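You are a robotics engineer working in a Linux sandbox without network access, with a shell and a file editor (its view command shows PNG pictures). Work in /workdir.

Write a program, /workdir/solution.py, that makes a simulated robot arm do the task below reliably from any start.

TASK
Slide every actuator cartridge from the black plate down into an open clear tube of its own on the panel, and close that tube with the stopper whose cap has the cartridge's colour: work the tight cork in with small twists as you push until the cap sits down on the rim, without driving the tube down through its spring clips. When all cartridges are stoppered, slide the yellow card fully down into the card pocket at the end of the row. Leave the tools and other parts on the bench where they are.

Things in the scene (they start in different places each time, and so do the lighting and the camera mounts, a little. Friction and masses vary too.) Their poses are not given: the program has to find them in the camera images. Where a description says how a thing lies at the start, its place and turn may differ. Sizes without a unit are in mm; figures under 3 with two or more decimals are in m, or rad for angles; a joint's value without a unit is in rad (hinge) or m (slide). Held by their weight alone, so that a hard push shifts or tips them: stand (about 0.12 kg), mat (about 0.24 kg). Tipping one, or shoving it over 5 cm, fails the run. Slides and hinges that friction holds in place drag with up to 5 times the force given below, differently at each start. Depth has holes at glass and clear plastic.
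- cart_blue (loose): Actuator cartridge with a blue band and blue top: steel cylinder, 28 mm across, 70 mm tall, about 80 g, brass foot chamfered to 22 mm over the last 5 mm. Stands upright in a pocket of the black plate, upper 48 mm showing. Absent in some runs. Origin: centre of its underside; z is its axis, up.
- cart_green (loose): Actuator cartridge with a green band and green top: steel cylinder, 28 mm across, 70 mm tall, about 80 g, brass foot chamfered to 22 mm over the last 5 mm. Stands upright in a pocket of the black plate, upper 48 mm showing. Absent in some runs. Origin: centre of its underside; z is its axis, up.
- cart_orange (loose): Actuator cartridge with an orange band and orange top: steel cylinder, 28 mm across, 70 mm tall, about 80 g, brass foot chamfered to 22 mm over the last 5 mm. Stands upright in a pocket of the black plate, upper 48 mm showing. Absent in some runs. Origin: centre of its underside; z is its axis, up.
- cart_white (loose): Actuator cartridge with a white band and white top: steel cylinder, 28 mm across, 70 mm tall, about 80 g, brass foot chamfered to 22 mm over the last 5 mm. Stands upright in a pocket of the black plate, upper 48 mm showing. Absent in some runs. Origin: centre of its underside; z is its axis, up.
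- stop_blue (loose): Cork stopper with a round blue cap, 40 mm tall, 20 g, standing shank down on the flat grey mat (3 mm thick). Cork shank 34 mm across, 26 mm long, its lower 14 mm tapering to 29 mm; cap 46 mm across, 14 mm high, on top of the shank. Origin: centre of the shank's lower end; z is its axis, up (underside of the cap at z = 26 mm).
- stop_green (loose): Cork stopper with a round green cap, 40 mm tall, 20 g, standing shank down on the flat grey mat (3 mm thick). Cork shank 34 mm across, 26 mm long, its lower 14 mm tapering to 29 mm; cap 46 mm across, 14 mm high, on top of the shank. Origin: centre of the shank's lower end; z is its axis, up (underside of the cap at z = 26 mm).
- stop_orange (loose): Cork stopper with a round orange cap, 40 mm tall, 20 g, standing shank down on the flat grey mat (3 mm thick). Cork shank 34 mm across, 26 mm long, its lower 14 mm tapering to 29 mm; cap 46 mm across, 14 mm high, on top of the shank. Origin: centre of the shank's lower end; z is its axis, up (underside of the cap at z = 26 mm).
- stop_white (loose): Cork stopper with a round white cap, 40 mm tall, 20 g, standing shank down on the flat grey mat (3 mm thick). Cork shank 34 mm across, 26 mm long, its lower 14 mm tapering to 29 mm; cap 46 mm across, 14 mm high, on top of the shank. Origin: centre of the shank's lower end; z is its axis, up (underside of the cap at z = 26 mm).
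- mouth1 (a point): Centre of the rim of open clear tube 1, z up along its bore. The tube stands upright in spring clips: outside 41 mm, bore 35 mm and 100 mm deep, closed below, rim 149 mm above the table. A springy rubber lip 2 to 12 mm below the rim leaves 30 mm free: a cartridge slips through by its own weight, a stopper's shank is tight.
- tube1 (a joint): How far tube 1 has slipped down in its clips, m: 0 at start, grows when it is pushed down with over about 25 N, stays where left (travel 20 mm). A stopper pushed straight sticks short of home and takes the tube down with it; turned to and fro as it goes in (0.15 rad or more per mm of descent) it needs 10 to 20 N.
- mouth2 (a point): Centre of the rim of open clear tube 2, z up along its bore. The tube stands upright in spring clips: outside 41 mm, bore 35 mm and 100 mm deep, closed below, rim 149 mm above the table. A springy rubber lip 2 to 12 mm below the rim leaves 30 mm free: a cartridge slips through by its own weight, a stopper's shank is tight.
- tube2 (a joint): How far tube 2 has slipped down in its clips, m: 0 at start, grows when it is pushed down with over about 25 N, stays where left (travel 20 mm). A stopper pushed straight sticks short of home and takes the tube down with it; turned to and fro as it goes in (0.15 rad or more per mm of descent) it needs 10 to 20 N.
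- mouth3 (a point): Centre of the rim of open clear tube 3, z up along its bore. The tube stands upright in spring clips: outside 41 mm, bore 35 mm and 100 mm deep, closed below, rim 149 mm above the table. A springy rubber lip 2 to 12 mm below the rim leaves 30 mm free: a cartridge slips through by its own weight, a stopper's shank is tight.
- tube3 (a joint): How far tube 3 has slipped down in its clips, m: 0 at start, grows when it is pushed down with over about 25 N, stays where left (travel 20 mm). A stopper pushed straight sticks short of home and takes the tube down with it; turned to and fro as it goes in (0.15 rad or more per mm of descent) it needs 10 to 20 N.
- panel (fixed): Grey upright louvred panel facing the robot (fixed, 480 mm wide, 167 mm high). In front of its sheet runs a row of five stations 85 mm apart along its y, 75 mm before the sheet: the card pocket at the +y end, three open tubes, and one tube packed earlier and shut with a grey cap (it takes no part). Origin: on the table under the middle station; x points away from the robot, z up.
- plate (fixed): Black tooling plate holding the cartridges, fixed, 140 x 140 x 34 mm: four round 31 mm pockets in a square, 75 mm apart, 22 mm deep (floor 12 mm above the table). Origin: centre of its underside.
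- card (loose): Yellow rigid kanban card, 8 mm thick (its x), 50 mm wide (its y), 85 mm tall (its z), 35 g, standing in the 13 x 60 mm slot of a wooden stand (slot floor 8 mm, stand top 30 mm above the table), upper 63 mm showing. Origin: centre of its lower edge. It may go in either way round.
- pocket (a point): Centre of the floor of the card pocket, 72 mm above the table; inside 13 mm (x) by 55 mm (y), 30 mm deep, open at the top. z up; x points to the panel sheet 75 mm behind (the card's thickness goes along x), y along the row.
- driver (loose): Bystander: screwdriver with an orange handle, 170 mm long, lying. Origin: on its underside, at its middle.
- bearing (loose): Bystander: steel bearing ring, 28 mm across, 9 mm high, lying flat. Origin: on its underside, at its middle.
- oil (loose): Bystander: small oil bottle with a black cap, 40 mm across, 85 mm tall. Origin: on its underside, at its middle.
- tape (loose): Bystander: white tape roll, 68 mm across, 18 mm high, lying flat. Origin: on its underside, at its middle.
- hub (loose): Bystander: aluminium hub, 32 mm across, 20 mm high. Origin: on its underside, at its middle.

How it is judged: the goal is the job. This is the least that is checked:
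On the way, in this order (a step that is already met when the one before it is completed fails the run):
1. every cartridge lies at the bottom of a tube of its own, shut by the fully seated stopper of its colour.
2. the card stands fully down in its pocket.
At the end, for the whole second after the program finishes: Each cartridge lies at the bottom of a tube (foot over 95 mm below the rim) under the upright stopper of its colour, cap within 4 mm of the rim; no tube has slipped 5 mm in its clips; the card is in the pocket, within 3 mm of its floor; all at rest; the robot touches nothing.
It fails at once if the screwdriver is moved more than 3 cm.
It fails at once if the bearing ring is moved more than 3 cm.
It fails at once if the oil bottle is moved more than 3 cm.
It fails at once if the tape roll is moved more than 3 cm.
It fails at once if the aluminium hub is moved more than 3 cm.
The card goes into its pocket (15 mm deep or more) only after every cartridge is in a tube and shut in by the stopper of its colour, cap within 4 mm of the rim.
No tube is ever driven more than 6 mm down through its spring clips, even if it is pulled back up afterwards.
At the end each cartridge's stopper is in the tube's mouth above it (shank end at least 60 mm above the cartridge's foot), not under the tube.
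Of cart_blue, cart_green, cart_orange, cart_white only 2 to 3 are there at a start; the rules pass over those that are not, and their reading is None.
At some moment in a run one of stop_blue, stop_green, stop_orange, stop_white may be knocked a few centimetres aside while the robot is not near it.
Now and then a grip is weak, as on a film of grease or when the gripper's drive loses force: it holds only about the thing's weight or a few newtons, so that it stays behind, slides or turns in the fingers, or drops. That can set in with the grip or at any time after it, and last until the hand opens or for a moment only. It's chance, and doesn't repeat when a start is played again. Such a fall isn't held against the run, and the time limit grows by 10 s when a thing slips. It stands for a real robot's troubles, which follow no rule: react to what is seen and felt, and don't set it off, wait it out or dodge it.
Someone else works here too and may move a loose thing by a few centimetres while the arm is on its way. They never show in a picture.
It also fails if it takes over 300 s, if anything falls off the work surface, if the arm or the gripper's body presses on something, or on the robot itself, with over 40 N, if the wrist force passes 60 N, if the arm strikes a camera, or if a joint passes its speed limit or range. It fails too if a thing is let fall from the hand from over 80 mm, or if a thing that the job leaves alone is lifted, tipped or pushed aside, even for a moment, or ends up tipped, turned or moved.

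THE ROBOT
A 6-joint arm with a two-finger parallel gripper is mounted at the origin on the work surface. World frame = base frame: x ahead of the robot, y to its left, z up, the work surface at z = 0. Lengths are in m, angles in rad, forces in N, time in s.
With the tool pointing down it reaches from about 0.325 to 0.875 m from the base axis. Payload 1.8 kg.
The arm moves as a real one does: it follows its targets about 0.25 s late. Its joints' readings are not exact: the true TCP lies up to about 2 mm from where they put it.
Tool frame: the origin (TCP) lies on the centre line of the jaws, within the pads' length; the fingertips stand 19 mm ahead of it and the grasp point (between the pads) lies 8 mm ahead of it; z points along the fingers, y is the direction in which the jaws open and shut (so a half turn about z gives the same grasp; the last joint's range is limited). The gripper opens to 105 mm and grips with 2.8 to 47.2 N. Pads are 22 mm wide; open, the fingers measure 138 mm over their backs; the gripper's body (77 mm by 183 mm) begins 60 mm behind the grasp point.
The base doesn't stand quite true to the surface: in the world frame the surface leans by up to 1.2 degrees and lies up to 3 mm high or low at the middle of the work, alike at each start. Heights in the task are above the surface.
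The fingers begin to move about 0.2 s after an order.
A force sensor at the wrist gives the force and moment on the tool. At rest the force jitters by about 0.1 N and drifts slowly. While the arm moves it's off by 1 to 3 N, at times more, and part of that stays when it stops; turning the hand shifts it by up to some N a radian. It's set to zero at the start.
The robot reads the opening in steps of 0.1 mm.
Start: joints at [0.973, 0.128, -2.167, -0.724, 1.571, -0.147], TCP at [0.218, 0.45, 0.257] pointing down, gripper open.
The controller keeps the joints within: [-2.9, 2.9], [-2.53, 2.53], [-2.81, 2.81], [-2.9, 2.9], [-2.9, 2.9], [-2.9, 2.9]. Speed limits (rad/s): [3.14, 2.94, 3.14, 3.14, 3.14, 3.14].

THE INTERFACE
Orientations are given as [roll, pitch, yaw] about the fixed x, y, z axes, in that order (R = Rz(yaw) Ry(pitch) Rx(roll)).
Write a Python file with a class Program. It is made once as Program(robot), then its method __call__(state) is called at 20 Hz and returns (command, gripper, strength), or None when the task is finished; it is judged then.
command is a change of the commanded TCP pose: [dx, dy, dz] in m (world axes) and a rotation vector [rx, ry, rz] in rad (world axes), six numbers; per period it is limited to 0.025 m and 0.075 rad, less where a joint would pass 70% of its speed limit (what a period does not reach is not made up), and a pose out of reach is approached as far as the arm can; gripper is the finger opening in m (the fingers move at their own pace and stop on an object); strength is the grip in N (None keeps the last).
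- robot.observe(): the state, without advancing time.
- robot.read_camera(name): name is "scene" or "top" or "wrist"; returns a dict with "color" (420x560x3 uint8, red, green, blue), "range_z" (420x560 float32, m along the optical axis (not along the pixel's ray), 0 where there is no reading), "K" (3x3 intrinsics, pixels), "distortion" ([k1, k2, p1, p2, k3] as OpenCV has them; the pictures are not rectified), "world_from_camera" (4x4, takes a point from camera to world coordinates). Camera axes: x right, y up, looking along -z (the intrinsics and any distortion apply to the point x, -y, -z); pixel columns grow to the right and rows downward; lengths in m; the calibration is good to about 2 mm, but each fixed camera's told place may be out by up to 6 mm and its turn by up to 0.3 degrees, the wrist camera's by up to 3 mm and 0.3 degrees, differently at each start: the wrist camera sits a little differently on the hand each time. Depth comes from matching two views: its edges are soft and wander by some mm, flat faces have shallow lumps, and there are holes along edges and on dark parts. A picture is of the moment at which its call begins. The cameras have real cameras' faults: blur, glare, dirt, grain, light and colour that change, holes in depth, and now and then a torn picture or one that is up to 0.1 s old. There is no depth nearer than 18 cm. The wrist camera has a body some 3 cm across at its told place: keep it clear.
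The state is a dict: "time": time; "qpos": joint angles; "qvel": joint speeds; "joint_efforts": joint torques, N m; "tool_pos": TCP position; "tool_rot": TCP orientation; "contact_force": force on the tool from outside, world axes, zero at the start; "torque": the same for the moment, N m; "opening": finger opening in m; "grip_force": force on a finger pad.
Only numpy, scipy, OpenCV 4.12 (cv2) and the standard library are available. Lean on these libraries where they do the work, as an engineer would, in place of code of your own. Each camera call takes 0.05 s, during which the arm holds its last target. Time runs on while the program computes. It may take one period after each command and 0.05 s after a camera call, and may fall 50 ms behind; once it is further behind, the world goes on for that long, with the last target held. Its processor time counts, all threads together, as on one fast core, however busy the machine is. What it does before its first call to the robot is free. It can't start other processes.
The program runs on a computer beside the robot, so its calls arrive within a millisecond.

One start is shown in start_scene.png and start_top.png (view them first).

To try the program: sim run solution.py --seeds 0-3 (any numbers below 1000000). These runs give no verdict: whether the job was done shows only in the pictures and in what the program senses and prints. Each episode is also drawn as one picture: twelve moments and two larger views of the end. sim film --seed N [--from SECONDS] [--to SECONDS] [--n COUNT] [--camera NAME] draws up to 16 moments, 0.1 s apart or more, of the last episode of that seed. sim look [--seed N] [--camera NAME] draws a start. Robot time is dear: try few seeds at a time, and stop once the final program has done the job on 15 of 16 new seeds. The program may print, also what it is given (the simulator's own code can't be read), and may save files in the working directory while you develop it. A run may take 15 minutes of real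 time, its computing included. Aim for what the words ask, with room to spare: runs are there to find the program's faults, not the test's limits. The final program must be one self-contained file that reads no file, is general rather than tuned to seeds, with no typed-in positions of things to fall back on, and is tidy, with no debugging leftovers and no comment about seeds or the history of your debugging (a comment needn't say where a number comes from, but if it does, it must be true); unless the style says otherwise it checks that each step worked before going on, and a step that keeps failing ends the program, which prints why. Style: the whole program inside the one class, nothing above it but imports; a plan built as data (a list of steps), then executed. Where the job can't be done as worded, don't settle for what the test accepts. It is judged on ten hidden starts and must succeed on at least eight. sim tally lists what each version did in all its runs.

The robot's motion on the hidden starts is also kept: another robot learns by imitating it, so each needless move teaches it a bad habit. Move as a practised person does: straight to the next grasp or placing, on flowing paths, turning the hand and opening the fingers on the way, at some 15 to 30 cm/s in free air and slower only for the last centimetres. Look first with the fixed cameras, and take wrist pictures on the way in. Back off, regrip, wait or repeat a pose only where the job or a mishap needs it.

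View /workdir/start_scene.png

View /workdir/start_top.png

```bash
cd /workdir; ls -la; sim --help; sim run --help; nproc; python3 -V; python3 -c "import matplotlib; print('mpl')"
```

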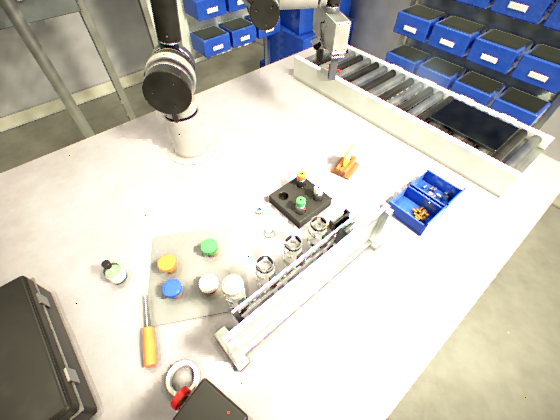

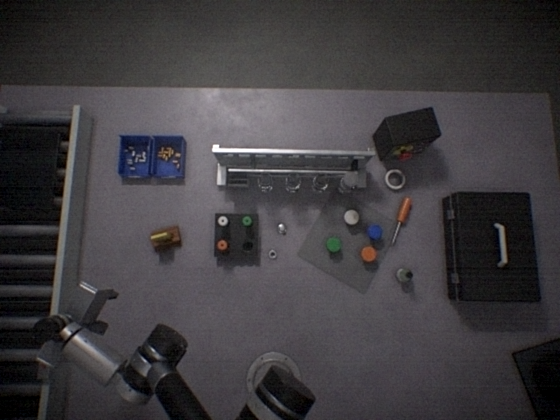

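```text
total 580
drwxr-xr-x  3 agent agent   4096 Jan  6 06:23 .
drwxr-xr-x 23 root  root    4096 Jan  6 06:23 ..
drwxr-xr-x  2 agent agent   4096 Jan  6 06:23 pics
-rw-r--r--  1 agent agent 258407 Jan  1  1970 start_scene.png
-rw-r--r--  1 agent agent 316950 Jan  1  1970 start_top.png
usage: sim [-h] {run,look,film,tally} ...

positional arguments:
  {run,look,film,tally}

options:
  -h, --help            show this help message and exit
usage: sim run [-h] [--seeds SEEDS] [--film] program

positional arguments:
  program

options:
  -h, --help     show this help message and exit
  --seeds SEEDS
  --film
4
Python 3.13.15
Traceback (most recent call last):
  File "<string>", line 1, in <module>
    import matplotlib; print('mpl')
    ^^^^^^^^^^^^^^^^^
ModuleNotFoundError: No module named 'matplotlib'
```

```bash
cd /workdir; mkdir -p d; sim look --help; sim film --help; sim tally; cat > grab.py <<'E'
import numpy as np, pickle, time, glob
class Program:
    def __init__(s, robot):
        s.r=robot
        out={'state':robot.observe()}
        for n in ['top','scene','wrist']:
            out[n]=[robot.read_camera(n) for _ in range(4)]
        k=len(glob.glob('/workdir/d/g*.pkl'))
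        pickle.dump(out,open(f'/workdir/d/g{k}.pkl','wb'))
        print(k,out['state'], robot.observe()['time'])
        np.set_printoptions(precision=4,suppress=True)
        if k<2:
          for n in ['top','scene','wrist']:
            c=out[n][0]; print(n,c.keys(),c['K'],c['distortion'],c['world_from_camera'])
    def __call__(s,st): return None
E
time sim run grab.py --seeds 0-1; ls d pics
```

```text
usage: sim look [-h] [--seed SEED] [--camera CAMERA]

options:
  -h, --help       show this help message and exit
  --seed SEED
  --camera CAMERA
usage: sim film [-h] [--seed SEED] [--from START] [--to STOP] [--n N]
                [--camera CAMERA]

options:
  -h, --help       show this help message and exit
  --seed SEED
  --from START
  --to STOP
  --n N
  --camera CAMERA
no runs yet
seed 0: ran (1.9 s)
  peaks (forces smoothed over 0.04 s; joint_speed as a share of its limit): {'wrist_N': 0.01, 'joint_speed': 0.0}
  printed:
    1 {'time': 0.0, 'qpos': array([ 0.97328111,  0.12877077, -2.1678617 , -0.7237312 ,  1.57080264,
           -0.14676032]), 'qvel': array([ 0.00054288, -0.00031963, -0.00110824, -0.00051033, -0.0008747 ,
           -0.00021842]), 'joint_efforts': array([-1.07065984e-01, -2.47034265e+01,  1.94779234e+01, -3.31048354e+00,
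           -6.43976654e-03,  3.35895890e-03]), 'tool_pos': array([0.21754313, 0.44962054, 0.25661202]), 'tool_rot': array([-3.14127859e+00,  2.08138824e-03,  1.12004175e+00]), 'contact_force': array([0., 0., 0.]), 'torque': array([-3.43765761e-05, -4.83689408e-04,  2.92588753e-04]), 'grip_force': 0.0, 'opening': 0.10536000000000001} 0.6
    top dict_keys(['color', 'range_z', 'K', 'distortion', 'world_from_camera']) [[384.8017   0.     279.5   ]
     [  0.     384.8017 209.5   ]
     [  0.       0.       1.    ]] [-0.05  0.06  0.    0.    0.  ] [[-0.0072  0.9887 -0.1497  0.3372]
     [-0.9998 -0.0042  0.0203  0.0102]
     [ 0.0194  0.1498  0.9885  1.2389]
     [ 0.      0.      0.      1.    ]]
    scene dict_keys(['color', 'range_z', 'K', 'distortion', 'world_from_camera']) [[294.6222   0.     279.5   ]
     [  0.     294.6222 209.5   ]
     [  0.       0.       1.    ]] [ 0.003  -0.0001  0.      0.      0.    ] [[ 0.6785 -0.5862  0.4428  0.8522]
     [ 0.7344  0.5564 -0.3887 -0.3124]
     [-0.0185  0.5889  0.808   0.7549]
     [ 0.      0.      0.      1.    ]]
    wrist dict_keys(['color', 'range_z', 'K', 'distortion', 'world_from_camera']) [[404.8625   0.     278.45  ]
     [  0.     404.8275 211.5037]
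     [  0.       0.       1.    ]] [ 0.009  -0.0568  0.0005 -0.0011  0.0379] [[ 0.9002  0.4142  0.1345  0.2501]
     [-0.4355  0.8566  0.2767  0.5265]
     [-0.0006 -0.3076  0.9515  0.3915]
     [ 0.      0.      0.      1.    ]]
seed 1: ran (1.9 s)
  peaks (forces smoothed over 0.04 s; joint_speed as a share of its limit): {'wrist_N': 0.01, 'joint_speed': 0.0}
  printed:
    0 {'time': 0.0, 'qpos': array([ 0.97330928,  0.12879659, -2.16790098, -0.72375924,  1.5708106 ,
           -0.14668581]), 'qvel': array([-0.00021221,  0.00021266, -0.00094719, -0.00010132,  0.0012265 ,
            0.00073434]), 'joint_efforts': array([-1.05208696e-01, -2.47146575e+01,  1.94821624e+01, -3.30921162e+00,
            3.02455820e-03,  7.90880580e-03]), 'tool_pos': array([0.2175229 , 0.44961835, 0.25658754]), 'tool_rot': array([-3.14126545e+00,  2.11691454e-03,  1.11999542e+00]), 'contact_force': array([0., 0., 0.]), 'torque': array([0.00560624, 0.00373727, 0.00211249]), 'grip_force': 0.0, 'opening': 0.10536000000000001} 0.6
    top dict_keys(['color', 'range_z', 'K', 'distortion', 'world_from_camera']) [[384.8017   0.     279.5   ]
     [  0.     384.8017 209.5   ]
     [  0.       0.       1.    ]] [-0.05  0.06  0.    0.    0.  ] [[-0.0199  0.9872 -0.1583  0.3199]
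     [-0.9997 -0.0174  0.0166  0.0211]
     [ 0.0136  0.1586  0.9873  1.2599]
     [ 0.      0.      0.      1.    ]]
    scene dict_keys(['color', 'range_z', 'K', 'distortion', 'world_from_camera']) [[294.6222   0.     279.5   ]
     [  0.     294.6222 209.5   ]
     [  0.       0.       1.    ]] [ 0.003  -0.0001  0.      0.      0.    ] [[ 0.7048 -0.5465  0.4524  0.8546]
     [ 0.7093  0.5547 -0.435  -0.3345]
     [-0.0132  0.6274  0.7786  0.7169]
     [ 0.      0.      0.      1.    ]]
    wrist dict_keys(['color', 'range_z', 'K', 'distortion', 'world_from_camera']) [[404.8625   0.     278.45  ]
     [  0.     404.8275 211.5037]
     [  0.       0.       1.    ]] [ 0.009  -0.0568  0.0005 -0.0011  0.0379] [[ 0.9002  0.4142  0.1345  0.2501]
     [-0.4355  0.8566  0.2767  0.5265]
     [-0.0006 -0.3076  0.9515  0.3915]
     [ 0.      0.      0.      1.    ]]
2 run
d:
g0.pkl
g1.pkl

pics:

real	0m7.403s
user	0m0.018s
sys	0m0.004s
```

```bash
cd /workdir; rm d/*; cat > grab.py <<'E'
import numpy as np, pickle, os
class Program:
    def __init__(s, robot):
        out={'state':robot.observe()}
        for n in ['top','scene']:
            out[n]=[robot.read_camera(n) for _ in range(4)]
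        k='%d'%(abs(out['top'][0]['world_from_camera'][0,3])*1e7)
        pickle.dump(out,open(f'/workdir/d/t{k}.pkl','wb'))
        print('ID',k)
    def __call__(s,st): return None
E
sim run grab.py --seeds 0-11 > log; python3 - <<'E'
import re,os
t=open('/workdir/log').read()
for s,k in re.findall(r'seed (\d+):.*?ID (\d+)',t,re.S):
    os.rename(f'/workdir/d/t{k}.pkl',f'/workdir/d/g{s}.pkl')
import pickle,cv2,numpy as np
for n in ['top','scene']:
    ims=[pickle.load(open(f'/workdir/d/g{s}.pkl','rb'))[n][0]['color'][...,::-1] for s in range(12)]
    cv2.imwrite(f'/workdir/v_{n}.png',np.vstack([np.hstack(ims[i*3:i*3+3]) for i in range(4)]))
E
ls d pics; tail -5 log
```

View /workdir/v_top.png

View /workdir/v_scene.png

```text
d:
g0.pkl
g1.pkl
g10.pkl
g11.pkl
g2.pkl
g3.pkl
g4.pkl
g5.pkl
g6.pkl
g7.pkl
g8.pkl
g9.pkl

pics:
seed 11: ran (1.7 s)
  peaks (forces smoothed over 0.04 s; joint_speed as a share of its limit): {'wrist_N': 0.01, 'joint_speed': 0.0}
  printed:
    ID 3269720
12 run
```

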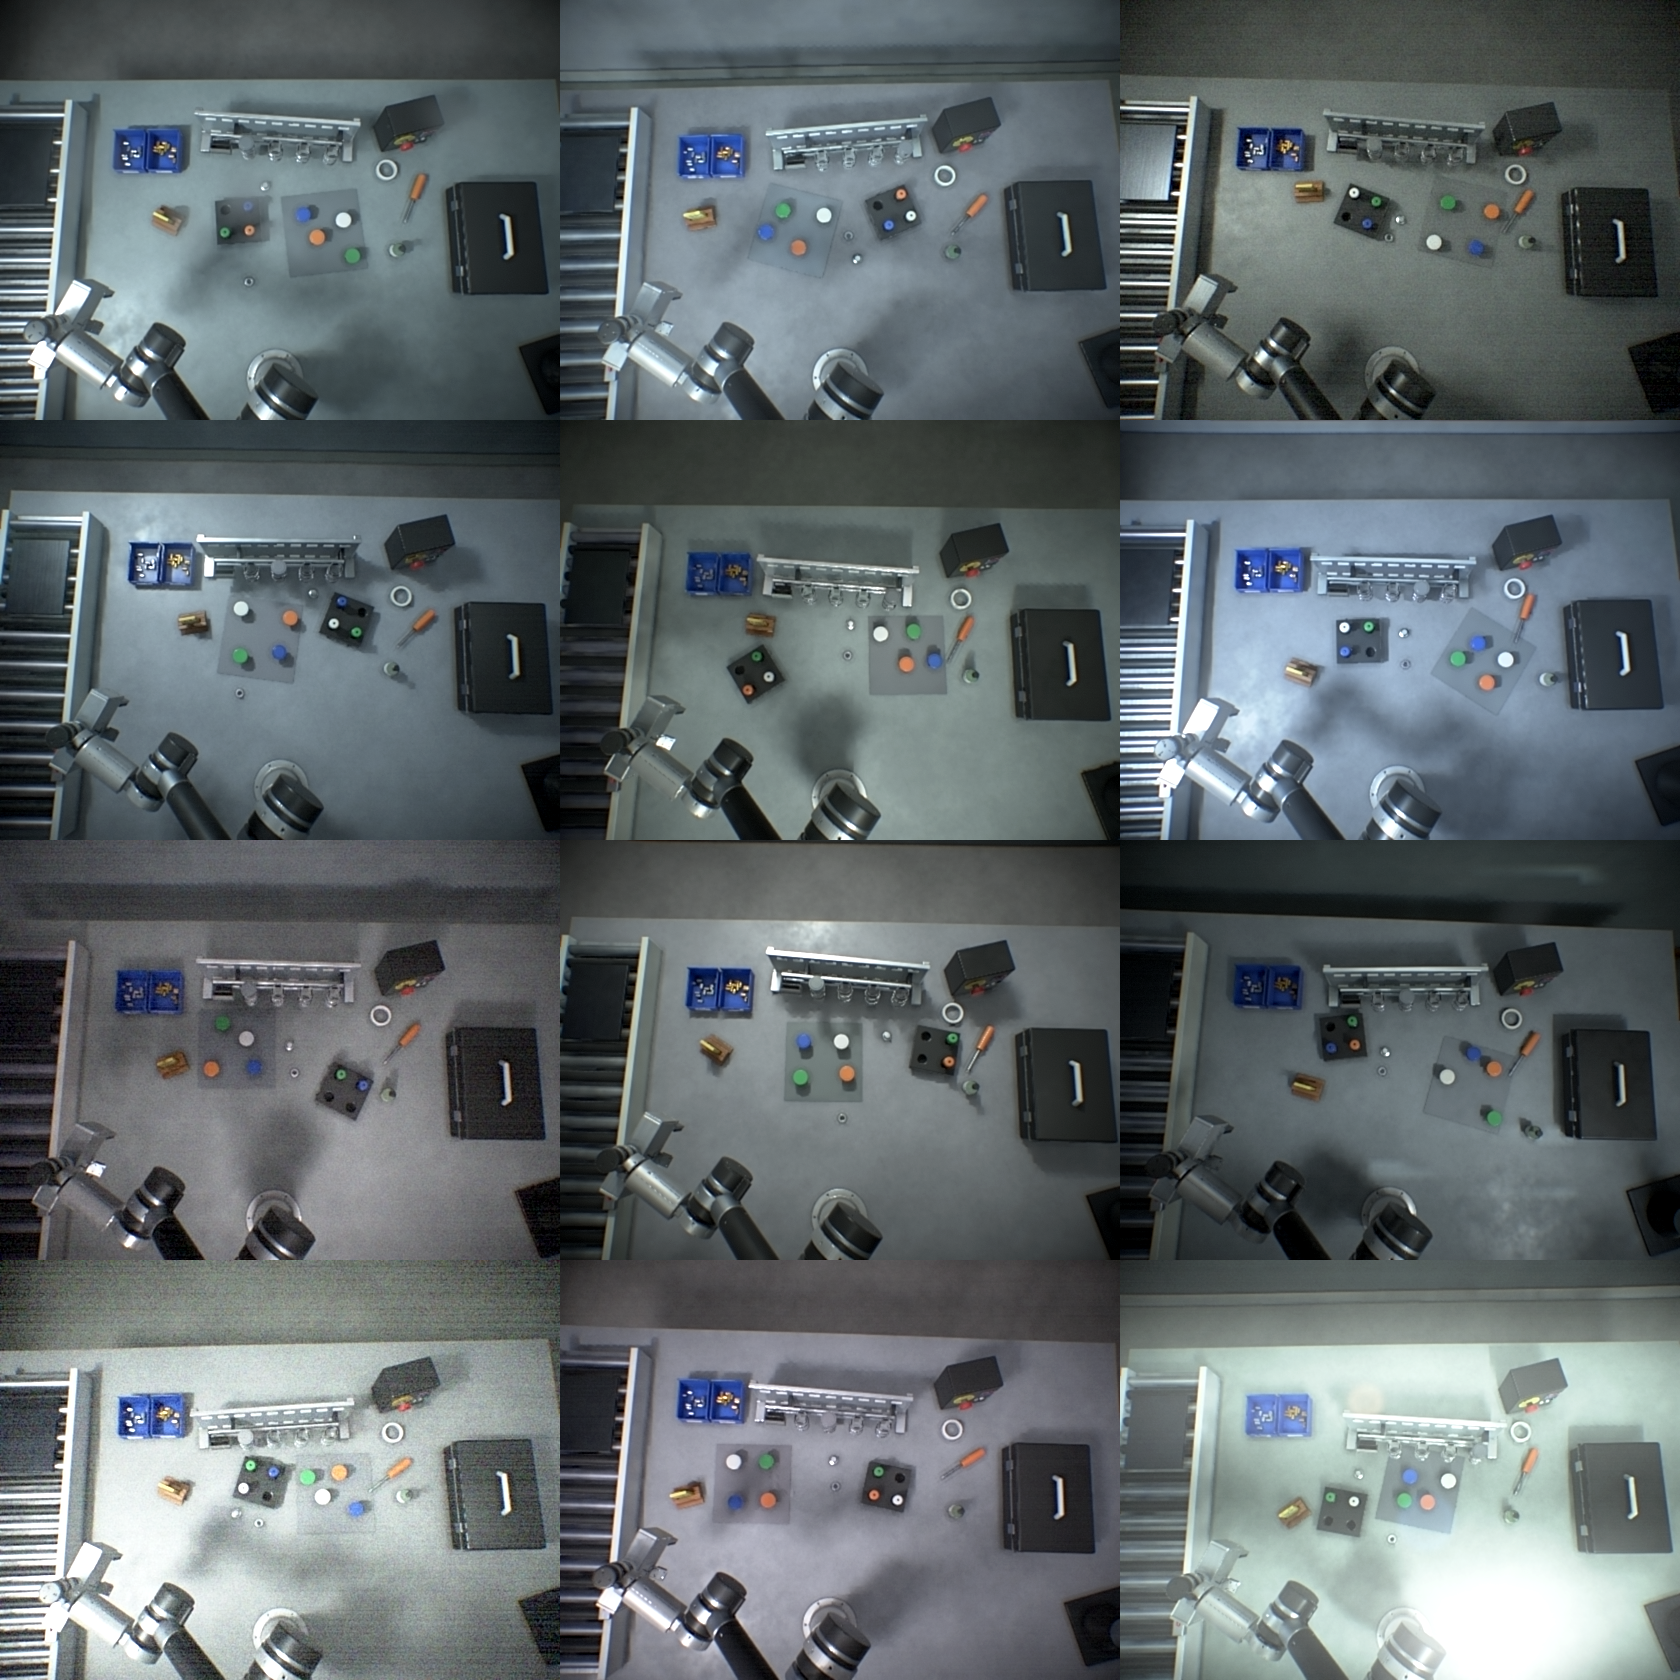

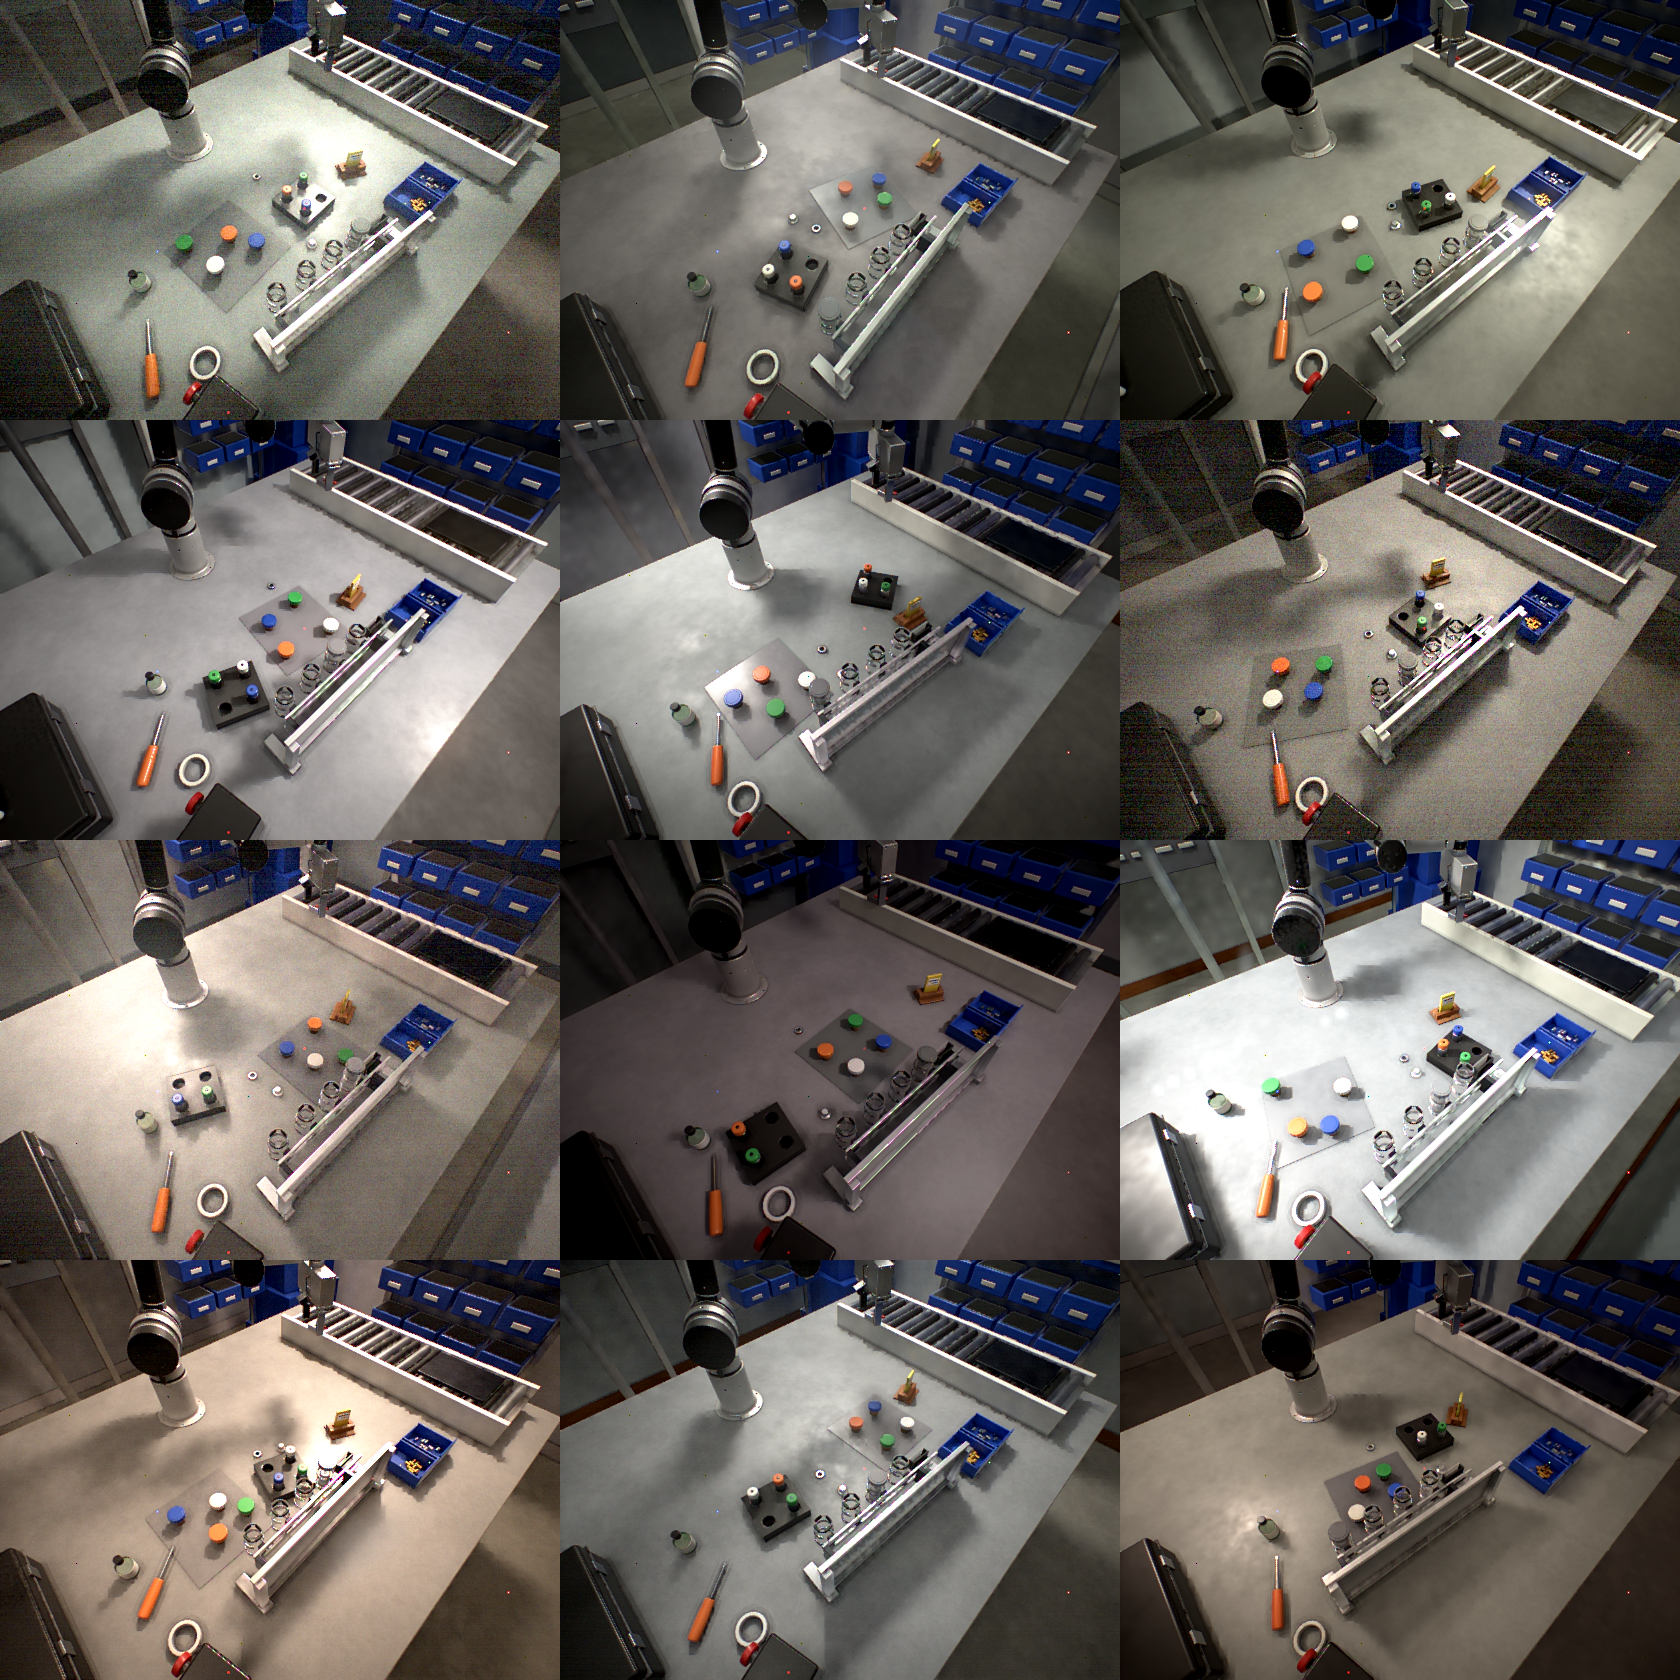

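```bash
cd /workdir; cat > lib.py <<'E'
import pickle,cv2,numpy as np
np.set_printoptions(precision=4,suppress=True,linewidth=170)
def load(s): return pickle.load(open(f'/workdir/d/g{s}.pkl','rb'))
def cloud(c,z=None):
    u,v=np.meshgrid(np.arange(560.),np.arange(420.))
    n=cv2.undistortPoints(np.stack([u,v],-1).reshape(-1,1,2),np.array(c['K']),np.array(c['distortion'])).reshape(420,560,2)
    z=c['range_z'] if z is None else z
    p=np.stack([n[...,0]*z,-n[...,1]*z,-z],-1)
    T=c['world_from_camera']
    return p@T[:3,:3].T+T[:3,3], z>0
def hcol(h,ok,lo=-.01,hi=.18):
    im=cv2.applyColorMap(np.clip((h-lo)/(hi-lo)*255,0,255).astype(np.uint8),cv2.COLORMAP_TURBO); im[~ok]=0; return im
E
python3 - <<'E'
from lib import *
rows=[]
for s in [0,6,11]:
    g=load(s); r=[]
    c=g['top'][0]; P,ok=cloud(c)
    sl=np.s_[90:300,130:440]
    r=[c['color'][...,::-1][sl],hcol(P[...,2],ok)[sl]]
    rows.append(cv2.resize(np.hstack(r),None,fx=3,fy=3,interpolation=cv2.INTER_NEAREST))
    print([np.std((g['top'][0]['range_z']-g['top'][i]['range_z'])[300:340,350:420]) for i in range(1,4)])
cv2.imwrite('v.png',np.vstack(rows))
for s in range(12):
  for n in ['top','scene']:
    c=load(s)[n][0]; P,ok=cloud(c)
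    m=ok&(P[...,0]>.25)&(P[...,0]<.75)&(abs(P[...,1])<.4)&(abs(P[...,2])<.02)
    Q=P[m]
    for i in range(4):
        A=np.c_[Q[:,0]-.5,Q[:,1],np.ones(len(Q))]; w=np.linalg.lstsq(A,Q[:,2],rcond=None)[0]; r=Q[:,2]-A@w; Q=Q[abs(r)<2.2*r.std()]
    print(s,n,w,r.std())
E
```

View /workdir/v.png

```text
[np.float32(0.11074748), np.float32(0.10108122), np.float32(0.1110204)]
[np.float32(0.10796185), np.float32(0.1128643), np.float32(0.12177344)]
[np.float32(0.14847143), np.float32(0.15051083), np.float32(0.39864638)]
0 top [-0.0107 -0.0174  0.0024] 0.0032387273637662205
0 scene [-0.0158 -0.0141  0.0077] 0.0017348833961611217
1 top [-0.0116 -0.0104 -0.0071] 0.0034206809533448563
1 scene [-0.0094 -0.0134  0.0002] 0.001558927903576899
2 top [-0.0052 -0.0188  0.0042] 0.0033707776347106128
2 scene [-0.0099 -0.0138 -0.0001] 0.0018340510862039177
3 top [-0.0099 -0.0206  0.0038] 0.0033654333529895383
3 scene [-0.0086 -0.0174 -0.0033] 0.0016923249829951792
4 top [-0.0104 -0.0194 -0.0044] 0.0034943141430035037
4 scene [-0.015  -0.0175  0.0046] 0.0017582330229663507
5 top [-0.0113 -0.0184 -0.0013] 0.0034512565790836866
5 scene [-0.0156 -0.0219 -0.0005] 0.001738599503490455
6 top [-0.0067 -0.0198 -0.0017] 0.0033647289909485125
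6 scene [-0.0072 -0.0155  0.0032] 0.0015810707483989678
7 top [-0.0057 -0.0186  0.0001] 0.003343825466058197
7 scene [-0.013  -0.0154 -0.001 ] 0.001620138781873909
8 top [-0.0098 -0.0191  0.0042] 0.0033498315403308904
8 scene [-0.0112 -0.0237 -0.0046] 0.0018133098949045363
9 top [-0.0087 -0.0197 -0.0015] 0.003506478087488453
9 scene [-0.0105 -0.0144  0.0002] 0.0017379410462634035
10 top [-0.0103 -0.0107  0.0015] 0.0033937510176198253
10 scene [-0.0073 -0.0137  0.0016] 0.0015469662700898102
11 top [-0.0136 -0.018   0.0026] 0.003551885924570585
11 scene [-0.0145 -0.0175 -0.0026] 0.0016529847000909105
```

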